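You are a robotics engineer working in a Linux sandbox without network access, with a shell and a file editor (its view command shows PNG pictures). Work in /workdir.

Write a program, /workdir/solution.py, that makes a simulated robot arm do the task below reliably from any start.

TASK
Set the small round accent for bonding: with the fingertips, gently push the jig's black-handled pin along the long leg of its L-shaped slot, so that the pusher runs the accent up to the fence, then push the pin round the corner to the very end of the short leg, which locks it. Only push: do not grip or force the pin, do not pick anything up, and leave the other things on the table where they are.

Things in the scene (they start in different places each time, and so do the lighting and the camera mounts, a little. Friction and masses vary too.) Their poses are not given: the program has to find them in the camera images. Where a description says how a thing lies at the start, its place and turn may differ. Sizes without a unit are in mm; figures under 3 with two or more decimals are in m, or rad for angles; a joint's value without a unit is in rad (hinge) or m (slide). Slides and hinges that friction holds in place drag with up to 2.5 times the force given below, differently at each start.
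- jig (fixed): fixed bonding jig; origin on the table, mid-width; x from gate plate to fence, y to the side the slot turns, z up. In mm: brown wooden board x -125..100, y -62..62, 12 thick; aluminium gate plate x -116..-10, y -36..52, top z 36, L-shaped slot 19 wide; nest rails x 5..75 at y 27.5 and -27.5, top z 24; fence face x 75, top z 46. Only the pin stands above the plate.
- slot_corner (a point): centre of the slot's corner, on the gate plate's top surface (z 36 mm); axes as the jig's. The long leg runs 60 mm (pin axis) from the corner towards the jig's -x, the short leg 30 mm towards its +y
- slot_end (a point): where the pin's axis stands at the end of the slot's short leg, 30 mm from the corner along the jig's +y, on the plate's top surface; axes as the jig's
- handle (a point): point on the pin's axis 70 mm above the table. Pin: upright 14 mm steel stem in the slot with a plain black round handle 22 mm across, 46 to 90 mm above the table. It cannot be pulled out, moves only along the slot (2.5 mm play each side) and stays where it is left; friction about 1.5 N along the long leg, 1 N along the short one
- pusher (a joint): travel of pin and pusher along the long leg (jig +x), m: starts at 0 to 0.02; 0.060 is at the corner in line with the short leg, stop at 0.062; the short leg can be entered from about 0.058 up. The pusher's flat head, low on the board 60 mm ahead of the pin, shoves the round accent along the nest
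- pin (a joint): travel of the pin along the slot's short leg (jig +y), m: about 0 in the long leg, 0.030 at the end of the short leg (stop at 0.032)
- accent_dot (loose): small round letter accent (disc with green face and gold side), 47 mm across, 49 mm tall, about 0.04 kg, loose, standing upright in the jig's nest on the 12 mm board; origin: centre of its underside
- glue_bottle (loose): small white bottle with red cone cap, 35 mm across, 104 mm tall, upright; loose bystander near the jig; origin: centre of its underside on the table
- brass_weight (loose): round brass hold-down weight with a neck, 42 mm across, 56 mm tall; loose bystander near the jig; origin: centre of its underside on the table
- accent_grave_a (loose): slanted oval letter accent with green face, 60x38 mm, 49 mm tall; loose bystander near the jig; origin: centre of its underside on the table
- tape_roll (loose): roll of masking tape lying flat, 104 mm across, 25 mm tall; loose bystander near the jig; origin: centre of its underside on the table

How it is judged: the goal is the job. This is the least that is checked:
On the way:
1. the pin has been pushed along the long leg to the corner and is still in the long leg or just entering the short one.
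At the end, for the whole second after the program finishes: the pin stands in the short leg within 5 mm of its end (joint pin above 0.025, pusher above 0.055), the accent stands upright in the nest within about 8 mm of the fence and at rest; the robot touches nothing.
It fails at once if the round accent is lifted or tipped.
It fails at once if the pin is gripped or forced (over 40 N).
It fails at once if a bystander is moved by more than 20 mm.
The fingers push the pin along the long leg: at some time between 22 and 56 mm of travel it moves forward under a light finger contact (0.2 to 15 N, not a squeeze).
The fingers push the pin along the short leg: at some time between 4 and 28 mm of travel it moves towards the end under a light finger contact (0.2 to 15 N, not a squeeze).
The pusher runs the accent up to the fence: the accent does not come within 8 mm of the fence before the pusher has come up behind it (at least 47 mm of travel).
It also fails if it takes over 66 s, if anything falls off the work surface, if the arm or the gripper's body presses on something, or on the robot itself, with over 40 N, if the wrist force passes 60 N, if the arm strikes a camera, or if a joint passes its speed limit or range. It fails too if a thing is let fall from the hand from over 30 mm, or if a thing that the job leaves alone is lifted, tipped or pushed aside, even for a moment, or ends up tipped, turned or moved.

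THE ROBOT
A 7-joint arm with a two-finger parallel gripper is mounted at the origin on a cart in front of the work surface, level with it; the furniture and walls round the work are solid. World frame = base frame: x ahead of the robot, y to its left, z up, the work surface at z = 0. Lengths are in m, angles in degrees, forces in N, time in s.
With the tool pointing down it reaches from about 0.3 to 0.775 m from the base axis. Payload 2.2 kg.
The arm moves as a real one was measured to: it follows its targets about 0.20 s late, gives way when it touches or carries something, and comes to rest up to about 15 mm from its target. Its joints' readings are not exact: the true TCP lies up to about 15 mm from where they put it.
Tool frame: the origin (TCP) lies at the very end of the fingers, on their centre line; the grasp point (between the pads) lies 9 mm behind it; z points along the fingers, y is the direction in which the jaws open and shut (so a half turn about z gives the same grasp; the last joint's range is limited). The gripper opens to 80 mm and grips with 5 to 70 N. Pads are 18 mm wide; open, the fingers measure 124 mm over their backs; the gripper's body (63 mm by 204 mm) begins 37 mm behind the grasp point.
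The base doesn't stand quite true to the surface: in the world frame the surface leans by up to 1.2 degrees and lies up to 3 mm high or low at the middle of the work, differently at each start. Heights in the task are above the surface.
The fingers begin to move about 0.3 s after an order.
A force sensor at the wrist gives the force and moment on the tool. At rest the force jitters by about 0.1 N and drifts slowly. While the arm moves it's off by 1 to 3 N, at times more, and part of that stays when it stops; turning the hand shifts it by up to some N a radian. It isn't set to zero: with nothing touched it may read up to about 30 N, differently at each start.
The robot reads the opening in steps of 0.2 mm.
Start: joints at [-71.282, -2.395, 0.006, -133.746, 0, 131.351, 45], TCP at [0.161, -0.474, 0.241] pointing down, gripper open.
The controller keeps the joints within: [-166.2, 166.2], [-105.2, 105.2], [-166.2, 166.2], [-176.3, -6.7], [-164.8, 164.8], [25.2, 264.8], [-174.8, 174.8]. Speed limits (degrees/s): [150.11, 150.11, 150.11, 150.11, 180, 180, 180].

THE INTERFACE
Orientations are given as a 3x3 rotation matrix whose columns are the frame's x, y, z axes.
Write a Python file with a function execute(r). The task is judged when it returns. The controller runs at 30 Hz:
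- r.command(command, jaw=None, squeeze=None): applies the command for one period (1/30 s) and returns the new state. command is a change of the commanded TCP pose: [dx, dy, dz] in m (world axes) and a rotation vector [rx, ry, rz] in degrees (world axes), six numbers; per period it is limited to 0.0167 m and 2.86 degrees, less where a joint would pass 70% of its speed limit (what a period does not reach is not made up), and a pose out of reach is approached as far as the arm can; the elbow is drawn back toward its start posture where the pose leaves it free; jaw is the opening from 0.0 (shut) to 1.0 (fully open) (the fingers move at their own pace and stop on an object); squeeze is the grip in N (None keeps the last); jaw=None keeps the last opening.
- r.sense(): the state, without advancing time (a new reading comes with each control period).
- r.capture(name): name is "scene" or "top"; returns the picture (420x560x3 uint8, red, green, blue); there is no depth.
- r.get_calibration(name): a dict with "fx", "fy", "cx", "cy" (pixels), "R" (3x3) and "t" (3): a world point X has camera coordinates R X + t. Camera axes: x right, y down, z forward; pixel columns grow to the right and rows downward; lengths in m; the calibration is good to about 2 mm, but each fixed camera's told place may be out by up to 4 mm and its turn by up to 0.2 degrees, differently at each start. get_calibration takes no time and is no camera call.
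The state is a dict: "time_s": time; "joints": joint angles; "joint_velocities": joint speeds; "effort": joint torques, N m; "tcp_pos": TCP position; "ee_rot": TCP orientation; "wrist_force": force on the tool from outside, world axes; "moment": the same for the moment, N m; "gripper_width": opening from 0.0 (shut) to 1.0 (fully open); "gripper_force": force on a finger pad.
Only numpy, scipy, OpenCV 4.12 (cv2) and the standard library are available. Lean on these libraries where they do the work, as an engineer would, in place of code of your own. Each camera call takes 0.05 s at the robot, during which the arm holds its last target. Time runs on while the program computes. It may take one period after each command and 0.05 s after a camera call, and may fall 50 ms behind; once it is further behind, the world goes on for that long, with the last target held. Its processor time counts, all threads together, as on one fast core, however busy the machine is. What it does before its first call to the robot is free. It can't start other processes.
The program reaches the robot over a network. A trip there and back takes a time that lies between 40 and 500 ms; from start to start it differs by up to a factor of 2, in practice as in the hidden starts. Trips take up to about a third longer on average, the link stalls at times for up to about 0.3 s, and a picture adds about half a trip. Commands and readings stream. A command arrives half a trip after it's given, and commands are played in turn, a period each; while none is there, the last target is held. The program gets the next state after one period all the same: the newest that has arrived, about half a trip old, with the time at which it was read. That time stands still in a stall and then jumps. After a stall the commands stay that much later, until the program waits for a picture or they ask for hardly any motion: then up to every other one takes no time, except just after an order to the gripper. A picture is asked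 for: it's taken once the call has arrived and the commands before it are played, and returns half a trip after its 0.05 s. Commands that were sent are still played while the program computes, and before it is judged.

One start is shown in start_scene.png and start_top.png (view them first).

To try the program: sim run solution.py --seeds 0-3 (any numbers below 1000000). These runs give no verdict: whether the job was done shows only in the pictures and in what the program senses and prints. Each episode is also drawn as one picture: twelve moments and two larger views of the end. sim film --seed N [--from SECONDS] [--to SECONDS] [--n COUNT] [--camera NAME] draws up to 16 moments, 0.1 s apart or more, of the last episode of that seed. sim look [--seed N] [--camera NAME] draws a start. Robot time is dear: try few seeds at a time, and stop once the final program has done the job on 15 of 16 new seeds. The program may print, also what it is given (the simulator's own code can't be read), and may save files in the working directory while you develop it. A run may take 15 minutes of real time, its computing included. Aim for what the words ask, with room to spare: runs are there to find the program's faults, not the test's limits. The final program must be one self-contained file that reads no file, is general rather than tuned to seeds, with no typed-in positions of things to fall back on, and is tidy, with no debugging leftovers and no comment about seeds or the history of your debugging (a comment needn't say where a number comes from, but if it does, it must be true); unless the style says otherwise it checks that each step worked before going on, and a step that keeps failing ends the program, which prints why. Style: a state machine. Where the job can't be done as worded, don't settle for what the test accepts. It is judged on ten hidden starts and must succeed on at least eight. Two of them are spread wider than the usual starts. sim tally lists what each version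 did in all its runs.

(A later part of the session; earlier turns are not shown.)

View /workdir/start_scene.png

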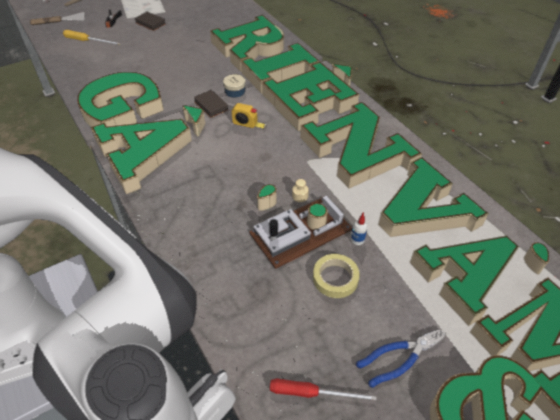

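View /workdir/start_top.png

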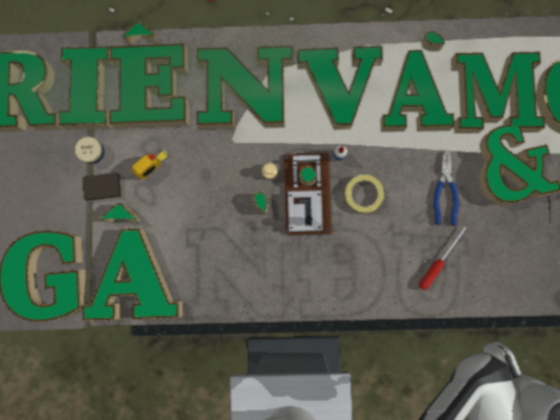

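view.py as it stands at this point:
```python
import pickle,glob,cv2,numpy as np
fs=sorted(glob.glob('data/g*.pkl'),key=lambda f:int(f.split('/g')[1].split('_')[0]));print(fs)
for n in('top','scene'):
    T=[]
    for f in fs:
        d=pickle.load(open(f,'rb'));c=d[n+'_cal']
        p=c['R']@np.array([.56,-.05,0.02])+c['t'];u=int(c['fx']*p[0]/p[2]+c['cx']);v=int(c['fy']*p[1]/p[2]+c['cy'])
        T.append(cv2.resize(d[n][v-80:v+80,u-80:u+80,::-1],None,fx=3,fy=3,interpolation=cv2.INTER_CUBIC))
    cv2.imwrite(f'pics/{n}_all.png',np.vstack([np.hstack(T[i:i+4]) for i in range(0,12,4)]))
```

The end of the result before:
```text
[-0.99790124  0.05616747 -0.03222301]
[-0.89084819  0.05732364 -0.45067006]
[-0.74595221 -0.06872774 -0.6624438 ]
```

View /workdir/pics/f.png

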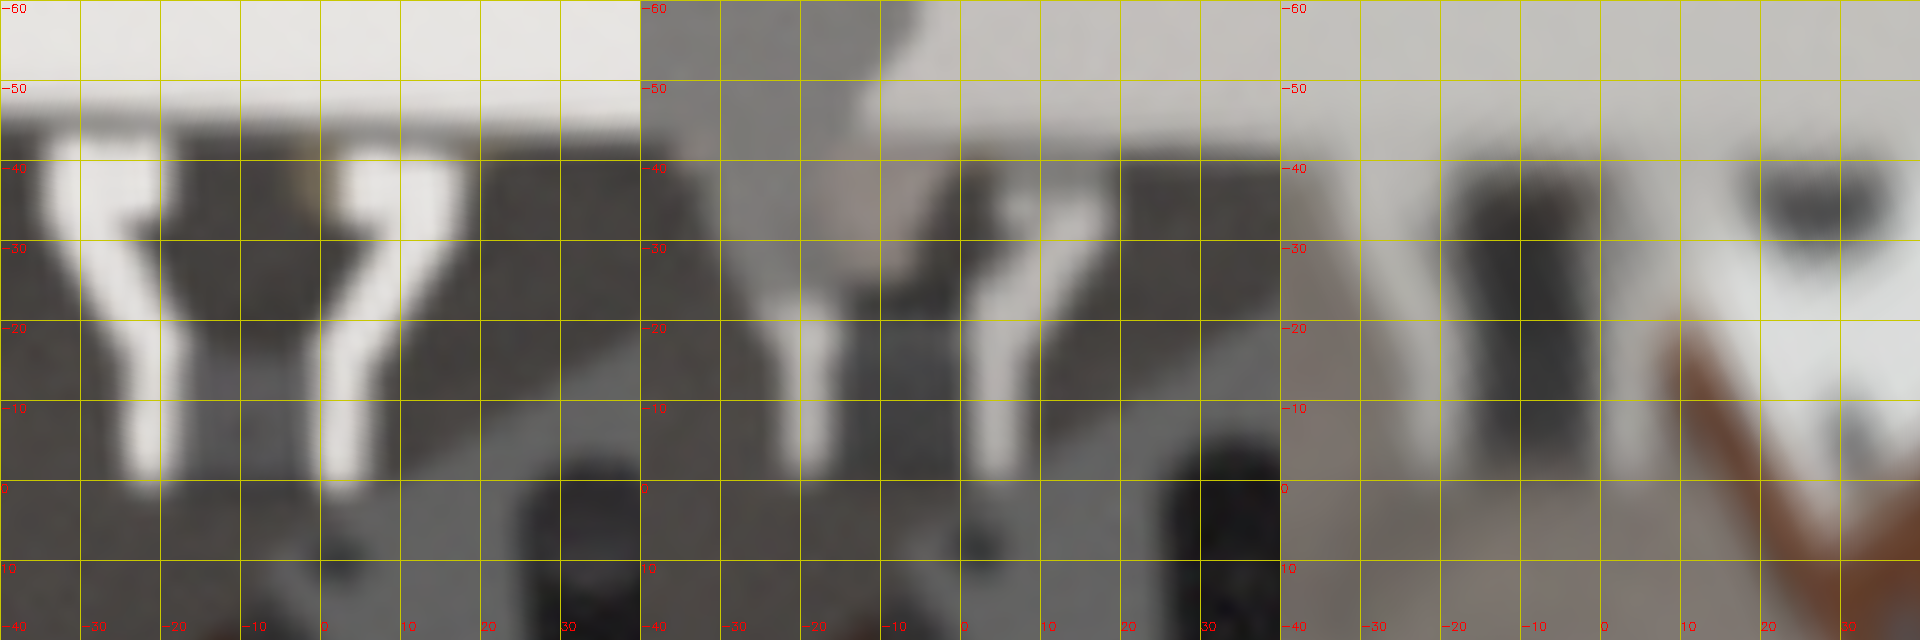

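```bash
cd /workdir; cat > solution.py <<'E'
"""Push the jig's pin along its L-shaped slot with the back of one shut finger.

The cameras and the arm's own readings disagree by more than half a finger's width, so the
fingertips are first sighted against the jig in both cameras. Each leg is then pushed until
the wrist feels the slot's end, and the result is checked in fresh pictures.
Lengths are in m, angles in rad. A jig pose is (x, y, yaw) in the world.
"""
from collections import Counter, namedtuple
from enum import Enum, auto

import cv2
import numpy as np
from scipy.ndimage import map_coordinates
from scipy.optimize import least_squares
from scipy.spatial.transform import Rotation
from scipy.special import ndtr

# The jig in its own frame; rectangles are (x0, x1, y0, y1).
BOARD = (-0.125, 0.100, -0.062, 0.062)
PLATE = (-0.116, -0.010, -0.036, 0.052)
FENCE = (0.075, 0.087, -0.036, 0.036)
RAILS = ((0.005, 0.075, -0.034, -0.028), (0.005, 0.075, 0.028, 0.034))
PLATE_TOP = 0.036
SLOT_HALF_WIDTH = 0.0095
SLOT_START = np.array([-0.095, 0.0])
SLOT_CORNER = np.array([-0.035, 0.0])
SLOT_END = np.array([-0.035, 0.030])
OVERTRAVEL = 0.002
HANDLE_RADIUS, HANDLE_BOTTOM, HANDLE_TOP = 0.011, 0.046, 0.090
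ACCENT_RADIUS, ACCENT_TOP = 0.0235, 0.061

# The shut fingers as convex (y, z) outlines in the tool frame; FINGER is mirrored in y.
PADS = [(-0.0095, 0), (0.0095, 0), (0.0095, -0.018), (-0.0095, -0.018)]
FINGER = ([(0.0095, 0), (0.014, 0), (0.014, -0.018), (0.0095, -0.018)],
          [(0.009, -0.018), (0.014, -0.018), (0.022, -0.030), (0.016, -0.030)])
FINGER_HALF_WIDTH = 0.009
FINGER_BACK = 0.018        # from the TCP to where a finger's back meets the handle

PERIOD = 1 / 30
TIME_LIMIT = 66.0
SIGHT_HEIGHT, SIGHT_TILT = 0.16, np.radians(55)
HOVER_HEIGHT, CLEAR_HEIGHT = 0.125, 0.20
PUSH_HEIGHT = 0.068        # keeps the gripper's body above the tallest bystander
STANDOFF = 0.048           # from the pin's axis to the TCP before a push
PUSH_SPEED, CREEP_SPEED = 0.014, 0.004
STEER_GAIN = 0.8           # 1/s, low enough for the slowest network link
STOP_FORCE, MAX_FORCE, BUMP_FORCE = 6.0, 13.0, 7.0
STOP_TOLERANCE = 0.008
MAX_TRIES = 3
CAMERAS = ("top", "scene")
UP = np.array([0.0, 0.0, 1.0])

Leg = namedtuple("Leg", "name heading end")
LONG_LEG = Leg("long", 0.0, SLOT_CORNER)
SHORT_LEG = Leg("short", np.pi / 2, SLOT_END)


class StepFailed(Exception):
    """A step's own check did not pass."""


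# ---------------------------------------------------------------- geometry

def unit(angle):
    return np.array([np.cos(angle), np.sin(angle)])


def azimuth(vector):
    return np.arctan2(vector[1], vector[0])


def turn(yaw):
    return Rotation.from_euler("z", yaw)


def pointing_down(yaw):
    return turn(yaw) * Rotation.from_euler("x", np.pi)


def to_world(pose, points):
    return np.asarray(points) @ turn(pose[2]).as_matrix().T + (pose[0], pose[1], 0)


def to_jig(pose, points):
    return (np.asarray(points) - (pose[0], pose[1], 0)) @ turn(pose[2]).as_matrix()


def grid(rect, step, z=0.0):
    x, y = np.meshgrid(np.arange(rect[0], rect[1] + step / 2, step),
                       np.arange(rect[2], rect[3] + step / 2, step), indexing="ij")
    return np.dstack([x, y, np.full_like(x, z)])


def peak(scores):
    return np.unravel_index(np.argmax(scores), scores.shape)


class Camera:
    def __init__(self, calibration):
        self.R, self.t = np.asarray(calibration["R"]), np.asarray(calibration["t"])
        self.focal = np.array([calibration["fx"], calibration["fy"]])
        self.centre = np.array([calibration["cx"], calibration["cy"]])
        self.position = -self.R.T @ self.t

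    def project(self, points):
        local = points @ self.R.T + self.t
        return local[..., :2] / local[..., 2:] * self.focal + self.centre

    def sample(self, image, points):
        """The picture's values at a 2-D array of world points."""
        pixels = self.project(points).astype(np.float32)
        return cv2.remap(image.astype(np.float32), pixels, None, cv2.INTER_LINEAR,
                         borderMode=cv2.BORDER_REPLICATE)


# ---------------------------------------------------------------- vision

def soft_rect(points, rect, blur=0.003):
    x, y = points[..., 0], points[..., 1]
    return ((ndtr((x - rect[0]) / blur) - ndtr((x - rect[1]) / blur))
            * (ndtr((y - rect[2]) / blur) - ndtr((y - rect[3]) / blur)))


def plate_pattern(points):
    """1 on the gate plate's top, 0 in its slot and beyond its edges."""
    w = SLOT_HALF_WIDTH
    legs = [soft_rect(points, (a[0] - w, b[0] + w, a[1] - w, b[1] + w))
            for a, b in ((SLOT_START, SLOT_CORNER), (SLOT_CORNER, SLOT_END))]
    return soft_rect(points, PLATE) * (1 - np.maximum(*legs))


def search_jig(camera, image):
    """Rough jig pose: bright metal on dark wood, tried at every turn over the arm's reach."""
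    step, half = 0.004, 0.14
    area = grid((0.15, 1.0, -0.6, 0.6), step, PLATE_TOP)
    whiteness = camera.sample(image.min(axis=2), area)
    patch = grid((-half, half, -half, half), step)
    matches = []
    for yaw in np.radians(np.arange(-180, 180, 6)):
        p = to_jig((0, 0, yaw), patch)
        pattern = (plate_pattern(p) + soft_rect(p, FENCE) - 0.45 * soft_rect(p, BOARD)
                   + 0.7 * sum(soft_rect(p, rail) for rail in RAILS))
        scores = cv2.matchTemplate(whiteness, pattern.astype(np.float32), cv2.TM_CCOEFF_NORMED)
        matches.append((scores.max(), *(area[peak(scores)][:2] + half), yaw))
    score, *pose = max(matches)
    if score < 0.5:
        raise StepFailed(f"no jig in the picture (best match {score:.2f})")
    return np.array(pose)


def fit_jig(camera, image, guess):
    """Jig pose as this camera sees it, from the outline of the plate and its slot."""
    whiteness = image.min(axis=2).astype(float)
    points = grid(np.add(PLATE, (-0.008, 0.008, -0.008, 0.008)), 0.002, PLATE_TOP).reshape(-1, 3)
    pattern = plate_pattern(points)

    def residuals(p):
        pixels = camera.project(to_world(p, points))
        return map_coordinates(whiteness, pixels.T[::-1], order=1) - p[3] * pattern - p[4]

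    return least_squares(residuals, [*guess, 150, 50], x_scale=[0.001, 0.001, 0.02, 10, 10],
                         loss="soft_l1", f_scale=15).x[:3]


def find_pin(camera, image, pose):
    """The place in the slot where the handle's outline is darkest against both its sides."""
    places = np.vstack([np.linspace(SLOT_START - (0.004, 0), SLOT_CORNER, 65),
                        np.linspace(SLOT_CORNER, SLOT_END + (0, 0.004), 35)])
    across = unit(azimuth(to_jig(pose, camera.position)[:2] - SLOT_CORNER) + np.pi / 2)
    heights = np.linspace(HANDLE_BOTTOM + 0.008, HANDLE_TOP, 10)
    brightness = np.log(image.max(axis=2) + 10.0)

    def strip(*offsets):
        spots = np.array([(*(across * o * HANDLE_RADIUS), z) for o in offsets for z in heights])
        points = np.pad(places, ((0, 0), (0, 1)))[:, None] + spots
        return camera.sample(brightness, to_world(pose, points)).mean(axis=1)

    contrast = (strip(-1.4, -1.2) + strip(1.2, 1.4)) / 2 - strip(-0.7, -0.35, 0, 0.35, 0.7)
    if contrast.max() < 0.35:
        raise StepFailed(f"the pin's handle is not to be seen (contrast {contrast.max():.2f})")
    return places[np.argmax(contrast)]


def find_accent_gap(camera, image, pose):
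    """Gap between the fence and the accent, whose green face must show whole in the nest."""
    step = 0.001
    nest = grid((-0.010, 0.085, -0.035, 0.035), step, ACCENT_TOP)
    colour = camera.sample(image, to_world(pose, nest))
    green = colour[..., 1] > 1.25 * np.maximum(colour[..., 0], colour[..., 2]) + 5
    if green.sum() * step ** 2 < 0.55 * np.pi * ACCENT_RADIUS ** 2:
        raise StepFailed("the accent's face is not to be seen in the nest")
    return FENCE[0] - ACCENT_RADIUS - nest[green][:, 0].mean()


def finger_masks(view, half, step):
    """Soft masks of the pads and the fingers, cast along `view` onto the tool's y-z plane."""
    size = 2 * round(half / step) + 1
    slant = view[1:] / view[0] * FINGER_HALF_WIDTH
    labels = np.zeros((size, size), np.uint8)
    parts = [(1, PADS)] + [(2, np.multiply(part, (side, 1))) for part in FINGER for side in (-1, 1)]
    for label, outline in parts:
        corners = (np.vstack([outline + slant, outline - slant]) + half) / step
        hull = cv2.convexHull(np.round(corners[:, ::-1]).astype(np.int32))
        cv2.fillConvexPoly(labels, hull, label)
    return [cv2.GaussianBlur((labels == k).astype(np.float32), (0, 0), 0.002 / step) for k in (1, 2)]


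def find_fingertips(camera, open_image, shut_image, tcp, rotation):
    """A point on the camera's line of sight to the true TCP.

    Dark pads between lighter fingers are laid over the picture taken with the jaws open,
    at the shift that best explains the picture taken with them shut.
    """
    step, half, reach = 0.0005, 0.045, 0.028
    span = half + reach
    plane = tcp + np.roll(grid((-span, span, -span, span), step), 1, axis=2) @ rotation.T
    behind, shut = (camera.sample(image.mean(axis=2), plane) for image in (open_image, shut_image))
    change = shut - behind
    masks = finger_masks(rotation.T @ (camera.position - tcp), half, step)
    cover = sum(masks)

    def slide(image, mask):
        return cv2.matchTemplate(image, mask, cv2.TM_CCORR)

    fit = np.dstack([slide(change, m) + slide(behind, cover * m) for m in masks])
    shades = fit @ np.linalg.inv([[np.sum(a * b) for a in masks] for b in masks])
    explained = ((fit * shades).sum(axis=2) - 2 * slide(change * behind, cover)
                 - slide(behind ** 2, cover ** 2))
    explained[shades[..., 1] < 1.3 * shades[..., 0]] = 0
    best = peak(explained)
    share = explained[best] / (slide(change ** 2, (cover > 0.05).astype(np.float32))[best] + 1)
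    if share < 0.5:
        raise StepFailed(f"the fingertips are not to be seen (match {share:.2f})")
    return plane[tuple(np.add(best, round(half / step)))]


def intersect(rays):
    """Point nearest to the (origin, through) rays, and its largest distance from them."""
    directions = [(b - a) / np.linalg.norm(b - a) for a, b in rays]
    across = [np.eye(3) - np.outer(d, d) for d in directions]
    point = np.linalg.solve(sum(across), sum(m @ a for m, (a, _) in zip(across, rays)))
    return point, max(np.linalg.norm(m @ (point - a)) for m, (a, _) in zip(across, rays))


# ---------------------------------------------------------------- motion

class Arm:
    """Streams commands and keeps track of the commanded pose."""

    def __init__(self, robot):
        self.robot = robot
        self.state = robot.sense()
        self.target = self.position.copy()
        self.attitude = Rotation.from_matrix(self.state["ee_rot"])
        self.lag = 0.5     # how long a command takes to show in the readings
        self.stale = 0     # periods since the last new reading

    @property
    def position(self):
        return np.asarray(self.state["tcp_pos"])

    @property
    def force(self):
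        return np.asarray(self.state["wrist_force"])

    @property
    def time(self):
        return self.state["time_s"]

    def step(self, shift=np.zeros(3), spin=np.zeros(3), jaw=None):
        before = self.time
        self.state = self.robot.command([*shift, *np.degrees(spin)], jaw=jaw)
        self.stale = self.stale + 1 if self.time == before else 0
        self.target = self.target + shift
        self.attitude = Rotation.from_rotvec(spin) * self.attitude

    def trace(self, path, seconds, attitude=None, guarded=False):
        """Run the target along path(0..1), easing in and out; if guarded, stop at a bump."""
        count = int(np.ceil(seconds / PERIOD))
        eased = (1 - np.cos(np.linspace(0, np.pi, count + 1))) / 2
        spin = np.zeros(3) if attitude is None else (attitude * self.attitude.inv()).as_rotvec()
        free_force = self.force
        for done, part in zip(eased[1:], np.diff(eased)):
            self.step(path(done) - self.target, spin * part)
            if guarded and np.linalg.norm(self.force - free_force) > BUMP_FORCE:
                raise StepFailed("the fingers bumped into something")

    def glide(self, goal, attitude=None, speed=0.18, guarded=False):
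        start = self.target
        angle = 0 if attitude is None else (attitude * self.attitude.inv()).magnitude()
        seconds = max(0.7, np.linalg.norm(goal - start) / speed, angle / np.radians(45))
        self.trace(lambda u: start + u * (goal - start), seconds, attitude, guarded)

    def rest(self):
        """Hold the target until the readings stand still; returns the force at rest."""
        began, recent = self.time, []
        while self.time < began + 3.0:
            self.step()
            if not self.stale:
                recent = recent[-5:] + [(self.position, self.force)]
            still = len(recent) == 6 and np.linalg.norm(recent[-1][0] - recent[0][0]) < 0.0005
            if still and self.time > began + self.lag:
                break
        return np.mean([force for _, force in recent], axis=0)

    def set_jaws(self, opening):
        began = self.time
        while abs(self.state["gripper_width"] - opening) > 0.01:
            if self.time > began + 4.0:
                raise StepFailed("the jaws did not reach their opening")
            self.step(jaw=opening)

    def steer(self, point, direction, speed):
        """One period along a line, drawing the TCP back onto it; waits out a network stall."""
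        error = off_line(point - self.position, direction)
        velocity = speed * direction + np.clip(STEER_GAIN * error, -0.008, 0.008)
        self.step(velocity * PERIOD * (self.stale < 4))

    def pictures(self):
        images = {}
        for name in CAMERAS:
            images[name] = self.robot.capture(name)
        self.step()
        return images


def off_line(vector, direction):
    return vector - direction * (vector @ direction)


# ---------------------------------------------------------------- the job

class State(Enum):
    FIND_JIG = auto()
    SIGHT_FINGERS = auto()
    APPROACH = auto()
    PUSH = auto()
    ROUND_CORNER = auto()
    INSPECT = auto()
    DONE = auto()


class Job:
    """Each state's method does one step, checks it and returns the next state."""

    def __init__(self, robot):
        self.arm = Arm(robot)
        self.cameras = {name: Camera(robot.get_calibration(name)) for name in CAMERAS}
        self.seen = {}         # jig pose according to each camera
        self.jig = None        # jig pose according to the arm's readings
        self.jig_height = 0.0  # table height there, according to the arm's readings
        self.pin = None        # where the pin stands, in the jig frame
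        self.leg = LONG_LEG

    def run(self):
        steps = {  # state: (its step, the state to go to if that fails)
            State.FIND_JIG: (self.find_jig, State.FIND_JIG),
            State.SIGHT_FINGERS: (self.sight_fingers, State.SIGHT_FINGERS),
            State.APPROACH: (self.approach, State.INSPECT),
            State.PUSH: (self.push, State.INSPECT),
            State.ROUND_CORNER: (self.round_corner, State.INSPECT),
            State.INSPECT: (self.inspect, State.INSPECT),
        }
        self.failures = Counter()
        state = State.FIND_JIG
        while state is not State.DONE:
            step, fallback = steps[state]
            try:
                state = step()
            except StepFailed as why:
                self.report(f"{state.name} failed: {why}")
                self.failures[state] += 1
                if self.failures[state] >= MAX_TRIES or self.arm.time > TIME_LIMIT - 6:
                    self.report(f"giving up at {state.name}")
                    self.lift()
                    return
                state = fallback
        self.report("done: the pin is locked and the accent stands at the fence")

    def report(self, text):
        print(f"{self.arm.time:5.1f} s  {text}")

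    def at(self, place, height):
        """A place in the jig frame, as the arm's readings would give it."""
        return to_world(self.jig, (*place, height + self.jig_height))

    def direction(self, leg):
        return np.append(unit(self.jig[2] + leg.heading), 0)

    def hand_for(self, leg):
        """A finger's back faces along the leg, with the last joint near mid-range."""
        middle = azimuth(self.jig) + np.pi / 4
        yaw = self.jig[2] + leg.heading + np.pi / 2
        return pointing_down(middle + (yaw - middle + np.pi / 2) % np.pi - np.pi / 2)

    def lift(self):
        """Draw back from the pin and rise above it, if the fingers are down."""
        arm = self.arm
        rise = HOVER_HEIGHT + self.jig_height - arm.target[2]
        if rise > 0.01:
            arm.glide(arm.target - 0.025 * self.direction(self.leg))
            arm.glide(arm.target + rise * UP, speed=0.08)

    def find_jig(self):
        images = self.arm.pictures()
        guess = search_jig(self.cameras["top"], images["top"])
        self.seen = {n: fit_jig(self.cameras[n], images[n], guess) for n in CAMERAS}
        apart = self.seen["top"] - self.seen["scene"]
        if np.linalg.norm(apart[:2]) > 0.025 or abs(apart[2]) > np.radians(5):
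            raise StepFailed("the two cameras disagree about the jig")
        self.jig = np.mean(list(self.seen.values()), axis=0)
        self.pin = find_pin(self.cameras["scene"], images["scene"], self.seen["scene"])
        gap = find_accent_gap(self.cameras["top"], images["top"], self.seen["top"])
        self.report(f"jig at {np.round(self.jig, 3)}, pin travel "
                    f"{1000 * (self.pin - SLOT_START)[0]:.0f} mm, accent {1000 * gap:.0f} mm from the fence")
        return State.SIGHT_FINGERS

    def sight_fingers(self):
        """Show the fingertips to both cameras and tie the arm's readings to the jig."""
        arm = self.arm
        aside = 0.03 * self.failures[State.SIGHT_FINGERS]
        spot = self.at(SLOT_START + (-0.03, aside), SIGHT_HEIGHT)
        away = azimuth(spot - self.cameras["scene"].position)
        arm.step(jaw=1.0)
        arm.glide(spot, turn(away) * Rotation.from_euler("y", SIGHT_TILT) * pointing_down(0))
        arm.set_jaws(1.0)
        arm.rest()
        opened = arm.pictures()
        arm.set_jaws(0.0)
        shut = arm.pictures()
        rays = []
        for name, camera in self.cameras.items():
            through = find_fingertips(camera, opened[name], shut[name], arm.position,
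                                      np.asarray(arm.state["ee_rot"]))
            rays.append(to_jig(self.seen[name], [camera.position, through]))
        tip, miss = intersect(rays)
        offset = arm.position - to_world(self.jig, tip)
        if miss > 0.004 or np.linalg.norm(offset) > 0.032:
            raise StepFailed("the two cameras disagree about the fingertips")
        self.jig = self.jig + (*offset[:2], 0)
        self.jig_height = offset[2]
        self.report(f"arm readings are off the pictures by {np.round(1000 * offset, 1)} mm "
                    f"(sight lines miss by {1000 * miss:.1f} mm)")
        return State.APPROACH

    def approach(self):
        """Come down behind the pin."""
        arm = self.arm
        place = self.pin - STANDOFF * unit(self.leg.heading)
        arm.glide(self.at(place, HOVER_HEIGHT), self.hand_for(self.leg))
        arm.rest()
        arm.glide(arm.target + self.at(place, HOVER_HEIGHT) * (1, 1, 0) - arm.position * (1, 1, 0)
                  + (self.at(place, PUSH_HEIGHT)[2] - arm.position[2]) * UP, speed=0.04, guarded=True)
        return State.PUSH

    def push(self):
        """Push the pin along the current leg until the wrist feels the leg's end."""
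        arm, leg = self.arm, self.leg
        direction = self.direction(leg)
        behind = HANDLE_RADIUS + FINGER_BACK - OVERTRAVEL
        end = self.at(leg.end - behind * unit(leg.heading), PUSH_HEIGHT)
        free_force = arm.rest()
        began = arm.time
        while np.linalg.norm(off_line(end - arm.position, direction)) > 0.003:
            if arm.time > began + 4.0:
                raise StepFailed(f"could not line up with the {leg.name} leg")
            arm.steer(end, direction, 0)

        history = []
        while True:
            lead = (arm.target - end) @ direction
            arm.steer(end, direction, PUSH_SPEED if lead < 0.002 else CREEP_SPEED)
            if arm.stale:
                continue
            past = (arm.position - end) @ direction
            history.append((past, (free_force - arm.force) @ direction))
            places, forces = np.transpose(history[-12:])
            force = np.median(forces[-5:])
            blocked = force > STOP_FORCE and np.ptp(places) < 0.0004
            if blocked or force > MAX_FORCE or past > STOP_TOLERANCE or lead > 0.04:
                break
        self.report(f"{leg.name} leg: stopped with {force:.1f} N, {1000 * past:+.1f} mm from its expected end")
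        if force < STOP_FORCE or abs(past) > STOP_TOLERANCE:
            raise StepFailed(f"the {leg.name} leg's end was not felt where it should be")
        self.pin = leg.end
        return State.ROUND_CORNER if leg is LONG_LEG else State.INSPECT

    def round_corner(self):
        """Let go of the pin and circle it to stand behind it for the short leg."""
        arm = self.arm

        def circle(part):
            return self.at(SLOT_CORNER - STANDOFF * unit(part * SHORT_LEG.heading), PUSH_HEIGHT)

        arm.glide(circle(0), speed=0.035)
        self.leg = SHORT_LEG
        arm.trace(circle, 2.5, self.hand_for(SHORT_LEG))
        return State.PUSH

    def inspect(self):
        """Move out of the cameras' way, see how the job stands and pick what is left to do."""
        arm = self.arm
        self.lift()
        aside = turn(np.radians(25 + 8 * self.failures[State.INSPECT]))
        arm.glide(aside.apply(self.at(SLOT_START, CLEAR_HEIGHT)), speed=0.2)
        images = arm.pictures()
        self.pin = find_pin(self.cameras["scene"], images["scene"], self.seen["scene"])
        gap = find_accent_gap(self.cameras["top"], images["top"], self.seen["top"])
        along, across = self.pin - SLOT_START
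        self.report(f"seen: pin travel {1000 * along:.0f} mm and {1000 * across:.0f} mm, "
                    f"accent {1000 * gap:.1f} mm from the fence")
        if np.linalg.norm(self.pin - SLOT_END) <= 0.004:
            if gap > 0.008:
                raise StepFailed("the pin is locked but the accent is short of the fence")
            return State.DONE
        if arm.time > TIME_LIMIT - 18:
            raise StepFailed("the pin is not locked and there is no time for another push")
        self.leg = SHORT_LEG if across > 0.004 or SLOT_CORNER[0] - self.pin[0] < 0.001 else LONG_LEG
        return State.APPROACH


def execute(r):
    Job(r).run()
E
cat > mkdev.sh <<'E'
cp solution.py dev.py; cat >> dev.py <<'F'

import pickle, os
class Rec:
    def __init__(s,r): s.r=r; s.L=[]; s.I=[]; s.sense=r.sense; s.get_calibration=r.get_calibration
    def command(s,c,jaw=None):
        st=s.r.command(c,jaw=jaw); s.L.append((np.array(c),st)); return st
    def capture(s,n):
        im=s.r.capture(n); s.I.append((n,im,len(s.L))); return im
def execute(r):
    q=Rec(r); j=Job(q)
    try: j.run()
    finally:
        os.makedirs('logs',exist_ok=True)
        f='logs/%d.pkl'%int(abs(r.get_calibration('top')['t'][0])*1e6); print(f)
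        pickle.dump(dict(L=q.L,I=q.I,jig=j.jig,h=j.jig_height,seen=j.seen,C={n:r.get_calibration(n) for n in CAMERAS}),open(f,'wb'))
F
E
cat > t1.py <<'E'
import pickle,glob,time
from solution import *
for f in sorted(glob.glob('data/g*.pkl'),key=lambda f:int(f.split('/g')[1].split('_')[0])):
    d=pickle.load(open(f,'rb'));C={n:Camera(d[n+'_cal']) for n in CAMERAS}
    g=search_jig(C['top'],d['top']);S={n:fit_jig(C[n],d[n],g) for n in C}
    print(np.round(S['top']-S['scene'],4),np.round(1e3*(find_pin(C['scene'],d['scene'],S['scene'])-SLOT_START)),round(1e3*find_accent_gap(C['top'],d['top'],S['top']),1))
E
python3 t1.py && sh mkdev.sh && sim run dev.py --seeds 3
```

```text
[ 0.0025 -0.0036 -0.0032] [17.  0.] 15.1
[-0.0044  0.003   0.0026] [8. 0.] 29.0
[ 0.0058 -0.0018 -0.0058] [13.  0.] 24.1
[0.0012 0.0001 0.0019] [2. 0.] 29.7
[-0.0015 -0.0026 -0.0077] [13.  0.] 30.2
[-0.0018  0.0003 -0.0064] [1. 0.] 30.3
[-0.0016 -0.0055  0.0067] [20.  0.] 25.7
[ 0.0027 -0.0012 -0.005 ] [6. 0.] 21.8
[ 0.0073 -0.0047 -0.008 ] [16.  0.] 21.0
[-0.0039 -0.0018 -0.0162] [19.  0.] 29.9
[-0.0029 -0.0024 -0.0003] [10.  0.] 34.0
[ 0.0004  0.0033 -0.0098] [3. 0.] 21.1
seed 3: ran (41.74 s, 0.17 s of it while the program computed)
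  peaks (forces smoothed over 0.04 s; joint_speed as a share of its limit): {'wrist_N': 9.03, 'joint_speed': 0.63}
  printed:
      0.6 s  jig at [ 0.545 -0.16   0.102], pin travel 2 mm, accent 30 mm from the fence
      8.6 s  arm readings are off the pictures by [ 7.5 -5.7  1.1] mm (sight lines miss by 0.3 mm)
     23.1 s  long leg: stopped with 6.0 N, -1.0 mm from its expected end
     37.0 s  short leg: stopped with 6.0 N, +3.9 mm from its expected end
     40.3 s  seen: pin travel 60 mm and 29 mm, accent 2.2 mm from the fence
     40.3 s  done: the pin is locked and the accent stands at the fence
    logs/2477.pkl
seed 3 drawn, picture: /workdir/pics/film_14_3.png
1 run
```

View /workdir/pics/film_14_3.png

```bash
cd /workdir; cat > lg.py <<'E'
import pickle,sys
from solution import *
d=pickle.load(open(sys.argv[1],'rb'));L=d['L'];t0,t1=float(sys.argv[2]),float(sys.argv[3])
tg=L[0][1]['tcp_pos']+np.cumsum([c[:3] for c,s in L],0);f0=None
for k in range(0,len(L),int(sys.argv[4])):
    s=L[k][1]
    if t0<s['time_s']<t1:
        f=np.mean([x[1]['wrist_force'] for x in L[k-2:k+1]],0)
        if f0 is None:f0=f
        h=[0,0,d['h']]
        print('%.2f'%s['time_s'],np.round(1e3*(to_jig(d['jig'],tg[k])-h),1),np.round(1e3*(to_jig(d['jig'],s['tcp_pos'])-h),1),np.round((f-f0)@turn(d['jig'][2]).as_matrix(),1),round(s['gripper_force'],1))
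v=np.array([s['joint_velocities'] for c,s in L]);i=np.unravel_index(np.argmax(abs(v)),v.shape);print(i,v[i],L[i[0]][1]['time_s'])
E
python3 lg.py logs/2477.pkl 11 39 8
```

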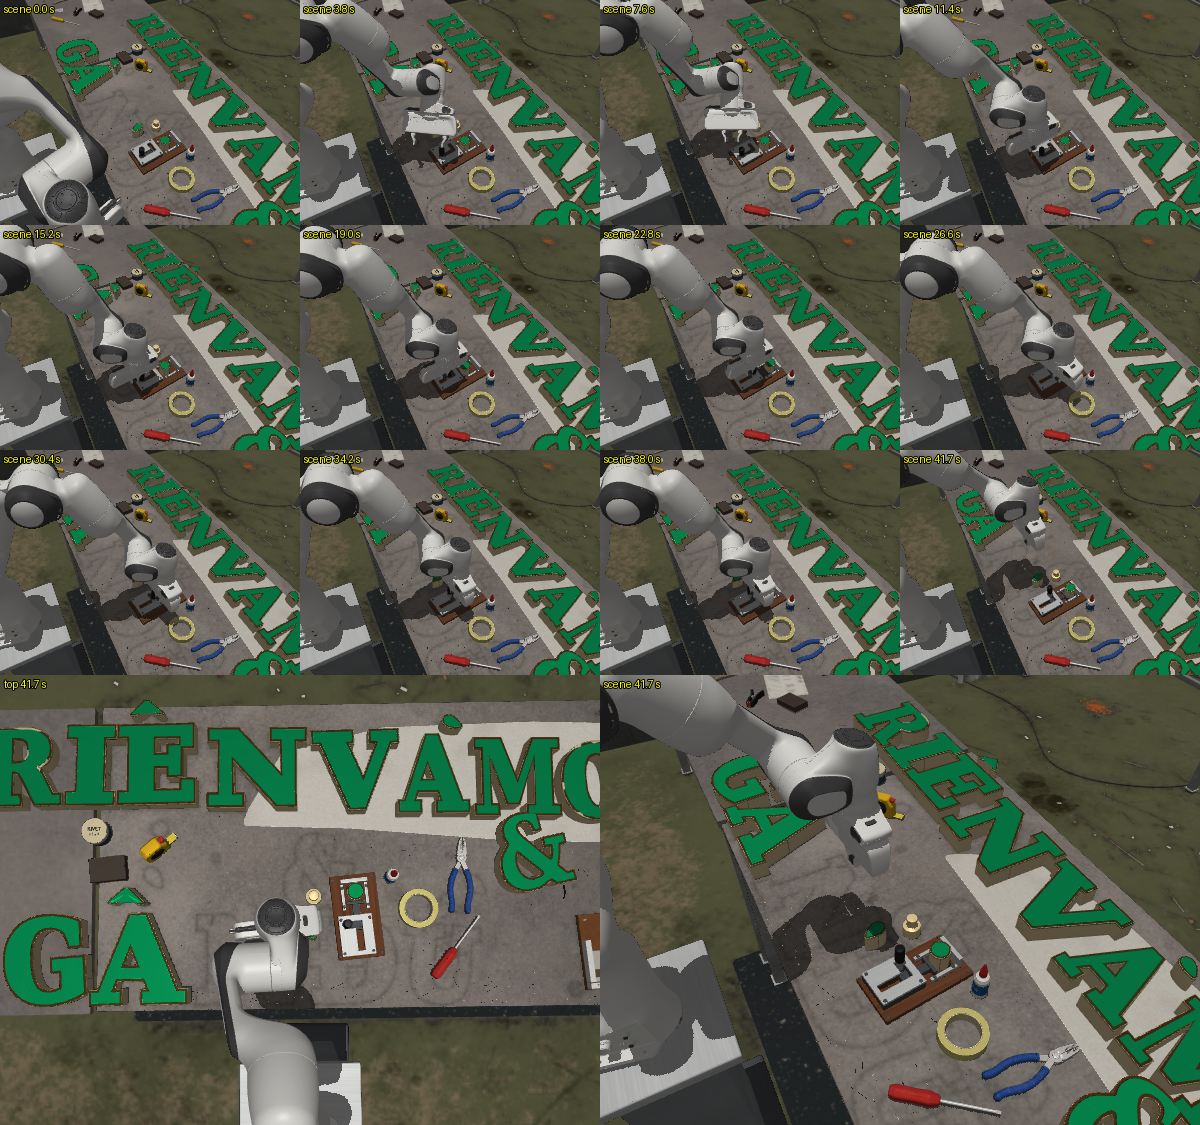

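```text
11.19 [-141.1    0.2  117.6] [-140.4   -1.4  123.7] [0. 0. 0.] 0.0
11.47 [-141.3    0.5  103.3] [-141.2   -0.8  122.9] [-0.3  0.   0.2] 0.0
11.73 [-141.5    0.8   87. ] [-142.5    0.2  115.3] [-0.1 -0.3  0.3] 0.0
12.00 [-141.6    1.1   74.1] [-143.3    1.    99.4] [0.2 0.2 0.1] 0.0
12.26 [-141.7    1.2   69.3] [-144.1    1.7   83.7] [-0.5 -0.2  0.8] 0.0
12.53 [-141.7    1.2   69.3] [-145.1    2.4   72.8] [-0.3 -0.1 -0.1] 0.0
12.80 [-141.7    1.2   69.3] [-145.3    2.6   70.6] [-0.2 -0.1  0.1] 0.0
13.07 [-141.7    0.8   68.8] [-145.2    2.6   70.6] [-0.4  0.1 -0. ] 0.0
13.33 [-141.7    0.2   68.2] [-145.2    2.6   70.6] [-0.5 -0.   0. ] 0.0
13.60 [-141.7   -0.3   67.7] [-145.3    2.2   70.6] [-0.3  0.1 -0.1] 0.0
13.85 [-141.2   -0.8   67.2] [-145.5    1.8   70.2] [-0.3 -0.1  0.2] 0.0
14.12 [-137.5   -1.1   66.8] [-145.8    1.6   69.6] [-0.4  0.3  0.2] 0.0
14.38 [-133.8   -1.5   66.5] [-145.1    1.8   69.2] [-0.2  0.1  0.1] 0.0
14.67 [-130.    -1.8   66.2] [-141.3    1.4   69.1] [-0.7 -0.   0. ] 0.0
14.93 [-126.3   -2.    66. ] [-137.6    0.7   68.7] [-0.7 -0.4  0.1] 0.0
15.19 [-123.5   -2.1   65.9] [-133.8   -0.    68.2] [-0.3 -0.2  0.5] 0.0
15.47 [-119.8   -2.1   65.9] [-131.6   -0.5   67.8] [-0.2 -0.1  0.2] 0.0
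15.73 [-116.    -1.9   66. ] [-128.4   -0.9   67.8] [ 0.4 -0.3  0.4] 0.0
16.00 [-112.3   -1.7   66. ] [-124.8   -1.3   67.7] [-0.1 -0.5  0.2] 0.0
16.27 [-108.6   -1.4   66.1] [-123.2   -1.5   67.4] [-3.5  0.1  2.9] 1.9
16.52 [-104.8   -1.1   66.2] [-123.    -1.5   67.5] [-4.4  0.2  2. ] 2.1
16.77 [-101.1   -0.8   66.3] [-120.6   -1.5   67.6] [-4.4 -0.   1.8] 2.1
17.07 [-97.4  -0.5  66.4] [-116.8   -1.6   67.7] [-4.2  0.7  2.1] 2.1
17.33 [-93.6  -0.1  66.4] [-113.3   -1.7   67.8] [-3.9  0.3  1.7] 2.1
17.60 [-89.9   0.3  66.5] [-109.7   -1.7   67.9] [-4.2  0.4  1.7] 2.1
17.86 [-86.2   0.6  66.5] [-106.1   -1.7   68. ] [-4.1  0.6  1.7] 2.1
18.13 [-82.4   1.   66.5] [-102.3   -1.8   68.1] [-4.4 -0.4  2.1] 2.1
18.38 [-78.7   1.4  66.5] [-98.7  -1.8  68.2] [-3.8 -0.3  2.3] 2.1
18.66 [-75.    1.8  66.4] [-94.9  -1.8  68.3] [-3.9 -0.2  1.8] 2.1
18.93 [-71.2   2.2  66.3] [-91.1  -1.8  68.4] [-4.  -0.4  2. ] 2.1
19.21 [-67.5   2.5  66.3] [-87.3  -1.9  68.5] [-4.1 -0.7  1.8] 2.2
19.45 [-63.8   2.9  66.1] [-83.9  -1.9  68.6] [-4.4 -1.3  2.3] 2.2
19.72 [-60.    3.3  66. ] [-80.1  -1.9  68.7] [-4.  -1.1  2.4] 2.2
19.99 [-58.6   3.8  65.9] [-76.2  -1.9  68.8] [-4.4 -1.1  2.7] 2.2
20.26 [-57.6   4.2  65.7] [-72.4  -2.   68.8] [-4.5 -1.6  2.4] 2.2
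20.52 [-56.5   4.6  65.5] [-70.4  -2.   68.9] [-4.4 -1.6  2.4] 2.2
20.79 [-55.4   5.   65.3] [-69.3  -2.   68.9] [-4.7 -1.9  2.5] 2.2
21.06 [-54.4   5.4  65.1] [-68.1  -1.9  68.9] [-4.3 -1.8  2.5] 2.2
21.33 [-53.3   5.8  64.9] [-66.9  -1.5  68.9] [-4.4 -1.9  2.8] 2.3
21.59 [-52.2   6.1  64.7] [-65.8  -1.1  69. ] [-4.3 -2.1  3.2] 2.3
21.86 [-51.2   6.3  64.5] [-64.7  -0.8  69. ] [-4.  -2.   3.5] 2.3
22.12 [-50.1   6.4  64.3] [-63.6  -0.5  69. ] [-4.1 -2.   3.3] 2.3
22.39 [-49.    6.5  64.1] [-63.1  -0.4  69. ] [-4.9 -1.8  3.8] 2.7
22.66 [-48.    6.6  63.9] [-63.1  -0.3  69. ] [-5.4 -1.9  4.4] 3.1
22.93 [-46.9   6.6  63.7] [-63.1  -0.2  69. ] [-6.  -1.9  4.5] 3.4
23.19 [-47.7   6.4  63.7] [-63.   -0.2  69.1] [-6.6 -1.8  4.8] 3.8
23.46 [-57.1   4.7  64.9] [-63.   -0.2  69.1] [-7.  -1.9  5.2] 4.1
23.73 [-70.7   2.2  66.5] [-63.   -0.2  69.1] [-7.1 -1.8  5.5] 4.1
24.00 [-81.    0.4  67.8] [-63.4  -0.3  68.9] [-4.9 -0.9  6.3] 2.8
24.23 [-83.   -0.3  68. ] [-67.6   1.3  66.1] [-0.2  0.2  0.5] 0.0
24.52 [-82.8  -3.9  68. ] [-76.9   0.7  61.4] [-0.4 -0.3  0.4] 0.0
24.80 [-81.7 -11.2  68. ] [-79.8  -0.5  62.3] [-0.3 -0.1  0.2] 0.0
25.04 [-78.2 -20.9  68. ] [-81.7  -4.7  62.7] [0.1 0.9 0.6] 0.0
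25.33 [-71.6 -31.   68. ] [-85.5 -12.9  63. ] [ 0.3 -0.3  0.5] 0.0
25.60 [-62.3 -39.5  68. ] [-83.4 -21.8  66.8] [-0.1  0.1  0.5] 0.0
25.88 [-52.1 -44.8  68. ] [-76.9 -31.4  70.3] [-0.2  0.1  1.2] 0.0
26.12 [-43.1 -47.3  68. ] [-68.7 -38.8  70.2] [-0.2  1.2 -0.6] 0.0
26.39 [-37.1 -48.   68. ] [-58.3 -44.   69.8] [ 0.9 -0.6 -0.2] 0.0
26.67 [-35. -48.  68.] [-48.6 -46.4  69.4] [-0.  -0.1  0.3] 0.0
26.93 [-35. -48.  68.] [-42.3 -47.2  68.9] [0.  0.2 0. ] 0.0
27.18 [-35. -48.  68.] [-40.1 -48.1  68.6] [-0.2 -0.1  0. ] 0.0
27.47 [-34.4 -48.   67.9] [-39.2 -47.   68.4] [-0.3  0.1 -0.2] 0.0
27.73 [-33.6 -48.   67.9] [-38.5 -45.8  68.1] [-0.2 -0.3  0. ] 0.0
27.98 [-32.8 -48.   67.9] [-38.1 -46.   68. ] [-0.1 -0.4 -0.2] 0.0
28.25 [-32.3 -44.7  67.9] [-37.2 -45.9  68.2] [-0.2 -0.3  0.1] 0.0
28.53 [-31.9 -41.   67.8] [-36.5 -45.7  68.3] [-0.1  0.  -0. ] 0.0
28.80 [-31.6 -37.3  67.8] [-35.2 -42.9  68. ] [-0.1  0.2  0.4] 0.0
29.07 [-31.8 -33.5  67.8] [-33.5 -39.4  67.7] [-0.   0.   0.2] 0.0
29.33 [-32.2 -29.8  67.9] [-32.2 -36.5  67.5] [-0.3 -0.   0.6] 0.0
29.59 [-32.9 -26.1  68. ] [-30.8 -33.7  67.3] [0.1 0.2 0.4] 0.0
29.87 [-33.9 -22.3  68.2] [-30.  -30.5  66.8] [0.2 0.4 0.3] 0.0
30.11 [-35.  -18.6  68.5] [-30.3 -27.4  65.5] [0.1 0.2 0.7] 0.0
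30.40 [-35.9 -14.9  69.2] [-30.6 -25.8  64.8] [ 0.3 -1.3  1. ] 0.9
30.66 [-36.9 -11.1  69.8] [-30.7 -24.9  64.8] [ 0.3 -2.2  1.4] 1.0
30.89 [-37.8  -7.4  70.5] [-30.8 -21.4  64.9] [ 1.3 -1.8  0.8] 0.9
31.20 [-38.6  -3.7  71.2] [-31.2 -16.8  65. ] [ 1.4 -1.8  0.6] 0.8
31.46 [-39.3   0.1  71.8] [-32.5 -13.4  65.8] [ 1.4 -1.6  0.1] 0.8
31.73 [-39.8   3.8  72.2] [-33.5  -9.6  66.4] [ 1.3 -1.9  0.2] 0.8
31.99 [-40.    5.9  72.5] [-34.4  -6.2  66.9] [ 1.4 -1.8 -0.3] 0.8
32.25 [-40.1   6.9  72.7] [-35.   -2.9  67.4] [ 1.1 -1.6 -0.1] 0.8
32.53 [-40.    8.   72.8] [-35.6  -0.6  67.7] [ 0.8 -1.9  0. ] 0.8
32.80 [-39.9   9.1  72.8] [-35.7   0.4  67.8] [ 1.  -1.9  0.1] 0.8
33.07 [-39.7  10.1  72.8] [-35.7   1.5  67.8] [ 1.2 -1.7  0.1] 0.8
33.33 [-39.6  11.2  72.9] [-35.6   2.6  67.8] [ 1.3 -1.7  0.1] 0.8
33.60 [-39.5  12.3  72.9] [-35.6   3.6  67.8] [ 1.1 -1.9 -0. ] 0.8
33.84 [-39.3  13.3  73. ] [-35.6   4.5  67.8] [ 1.2 -1.5 -0.2] 0.8
34.13 [-39.2  14.4  73. ] [-35.6   5.6  67.8] [ 1.1 -1.7 -0.3] 0.8
34.38 [-39.1  15.5  73. ] [-35.6   6.5  67.8] [ 1.3 -1.6 -0.3] 1.0
34.66 [-38.9  16.5  73.1] [-35.6   6.5  67.8] [ 1.2 -2.1 -0.4] 1.1
34.92 [-38.8  17.6  73.1] [-35.5   6.5  67.8] [ 1.2 -2.6 -0.4] 1.3
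35.20 [-38.7  18.7  73.1] [-35.5   6.6  67.8] [ 1.3 -3.1 -0.6] 1.5
35.47 [-38.6  19.7  73.2] [-35.5   6.6  67.9] [ 1.2 -3.4 -0.5] 1.7
35.73 [-38.5  20.8  73.2] [-35.5   6.7  67.9] [ 1.4 -4.  -0.5] 1.9
36.00 [-38.4  21.9  73.2] [-35.5   6.7  67.9] [ 1.2 -4.4 -0.7] 2.1
36.27 [-38.3  22.9  73.3] [-35.5   6.8  67.9] [ 1.2 -4.8 -0.8] 2.3
36.53 [-38.2  24.   73.3] [-35.5   6.8  67.9] [ 1.  -5.4 -0.8] 2.5
36.80 [-38.1  25.1  73.3] [-35.5   6.8  67.9] [ 1.1 -5.7 -0.9] 2.7
37.05 [-38.   24.5  73.3] [-35.5   6.9  67.9] [ 0.9 -6.2 -1. ] 2.9
37.33 [-38.   12.3  73.3] [-35.5   6.9  67.9] [ 1.2 -6.6 -0.9] 3.1
37.59 [-38.    1.3  73.3] [-35.5   6.9  67.9] [ 1.1 -6.8 -1. ] 3.1
37.86 [-38.    0.7  83. ] [-35.7   6.2  68. ] [ 1.3 -1.4  0.1] 0.4
38.14 [-38.    0.7 112.1] [-37.2   2.8  68.1] [0.  0.2 0.1] 0.0
38.39 [-38.    1.2 125.2] [-36.    0.9  74.2] [-0.4  0.6 -0.6] 0.0
38.66 [-38.8  36.1 137.9] [-33.8   0.3 102. ] [ 0.1 -0.5  0.8] 0.0
38.91 [-40.4 108.1 164.3] [-32.9   0.5 121.1] [-0.8 -0.2  0.8] 0.0
(np.int64(235), np.int64(6)) -113.75805317606533 9.9667
```

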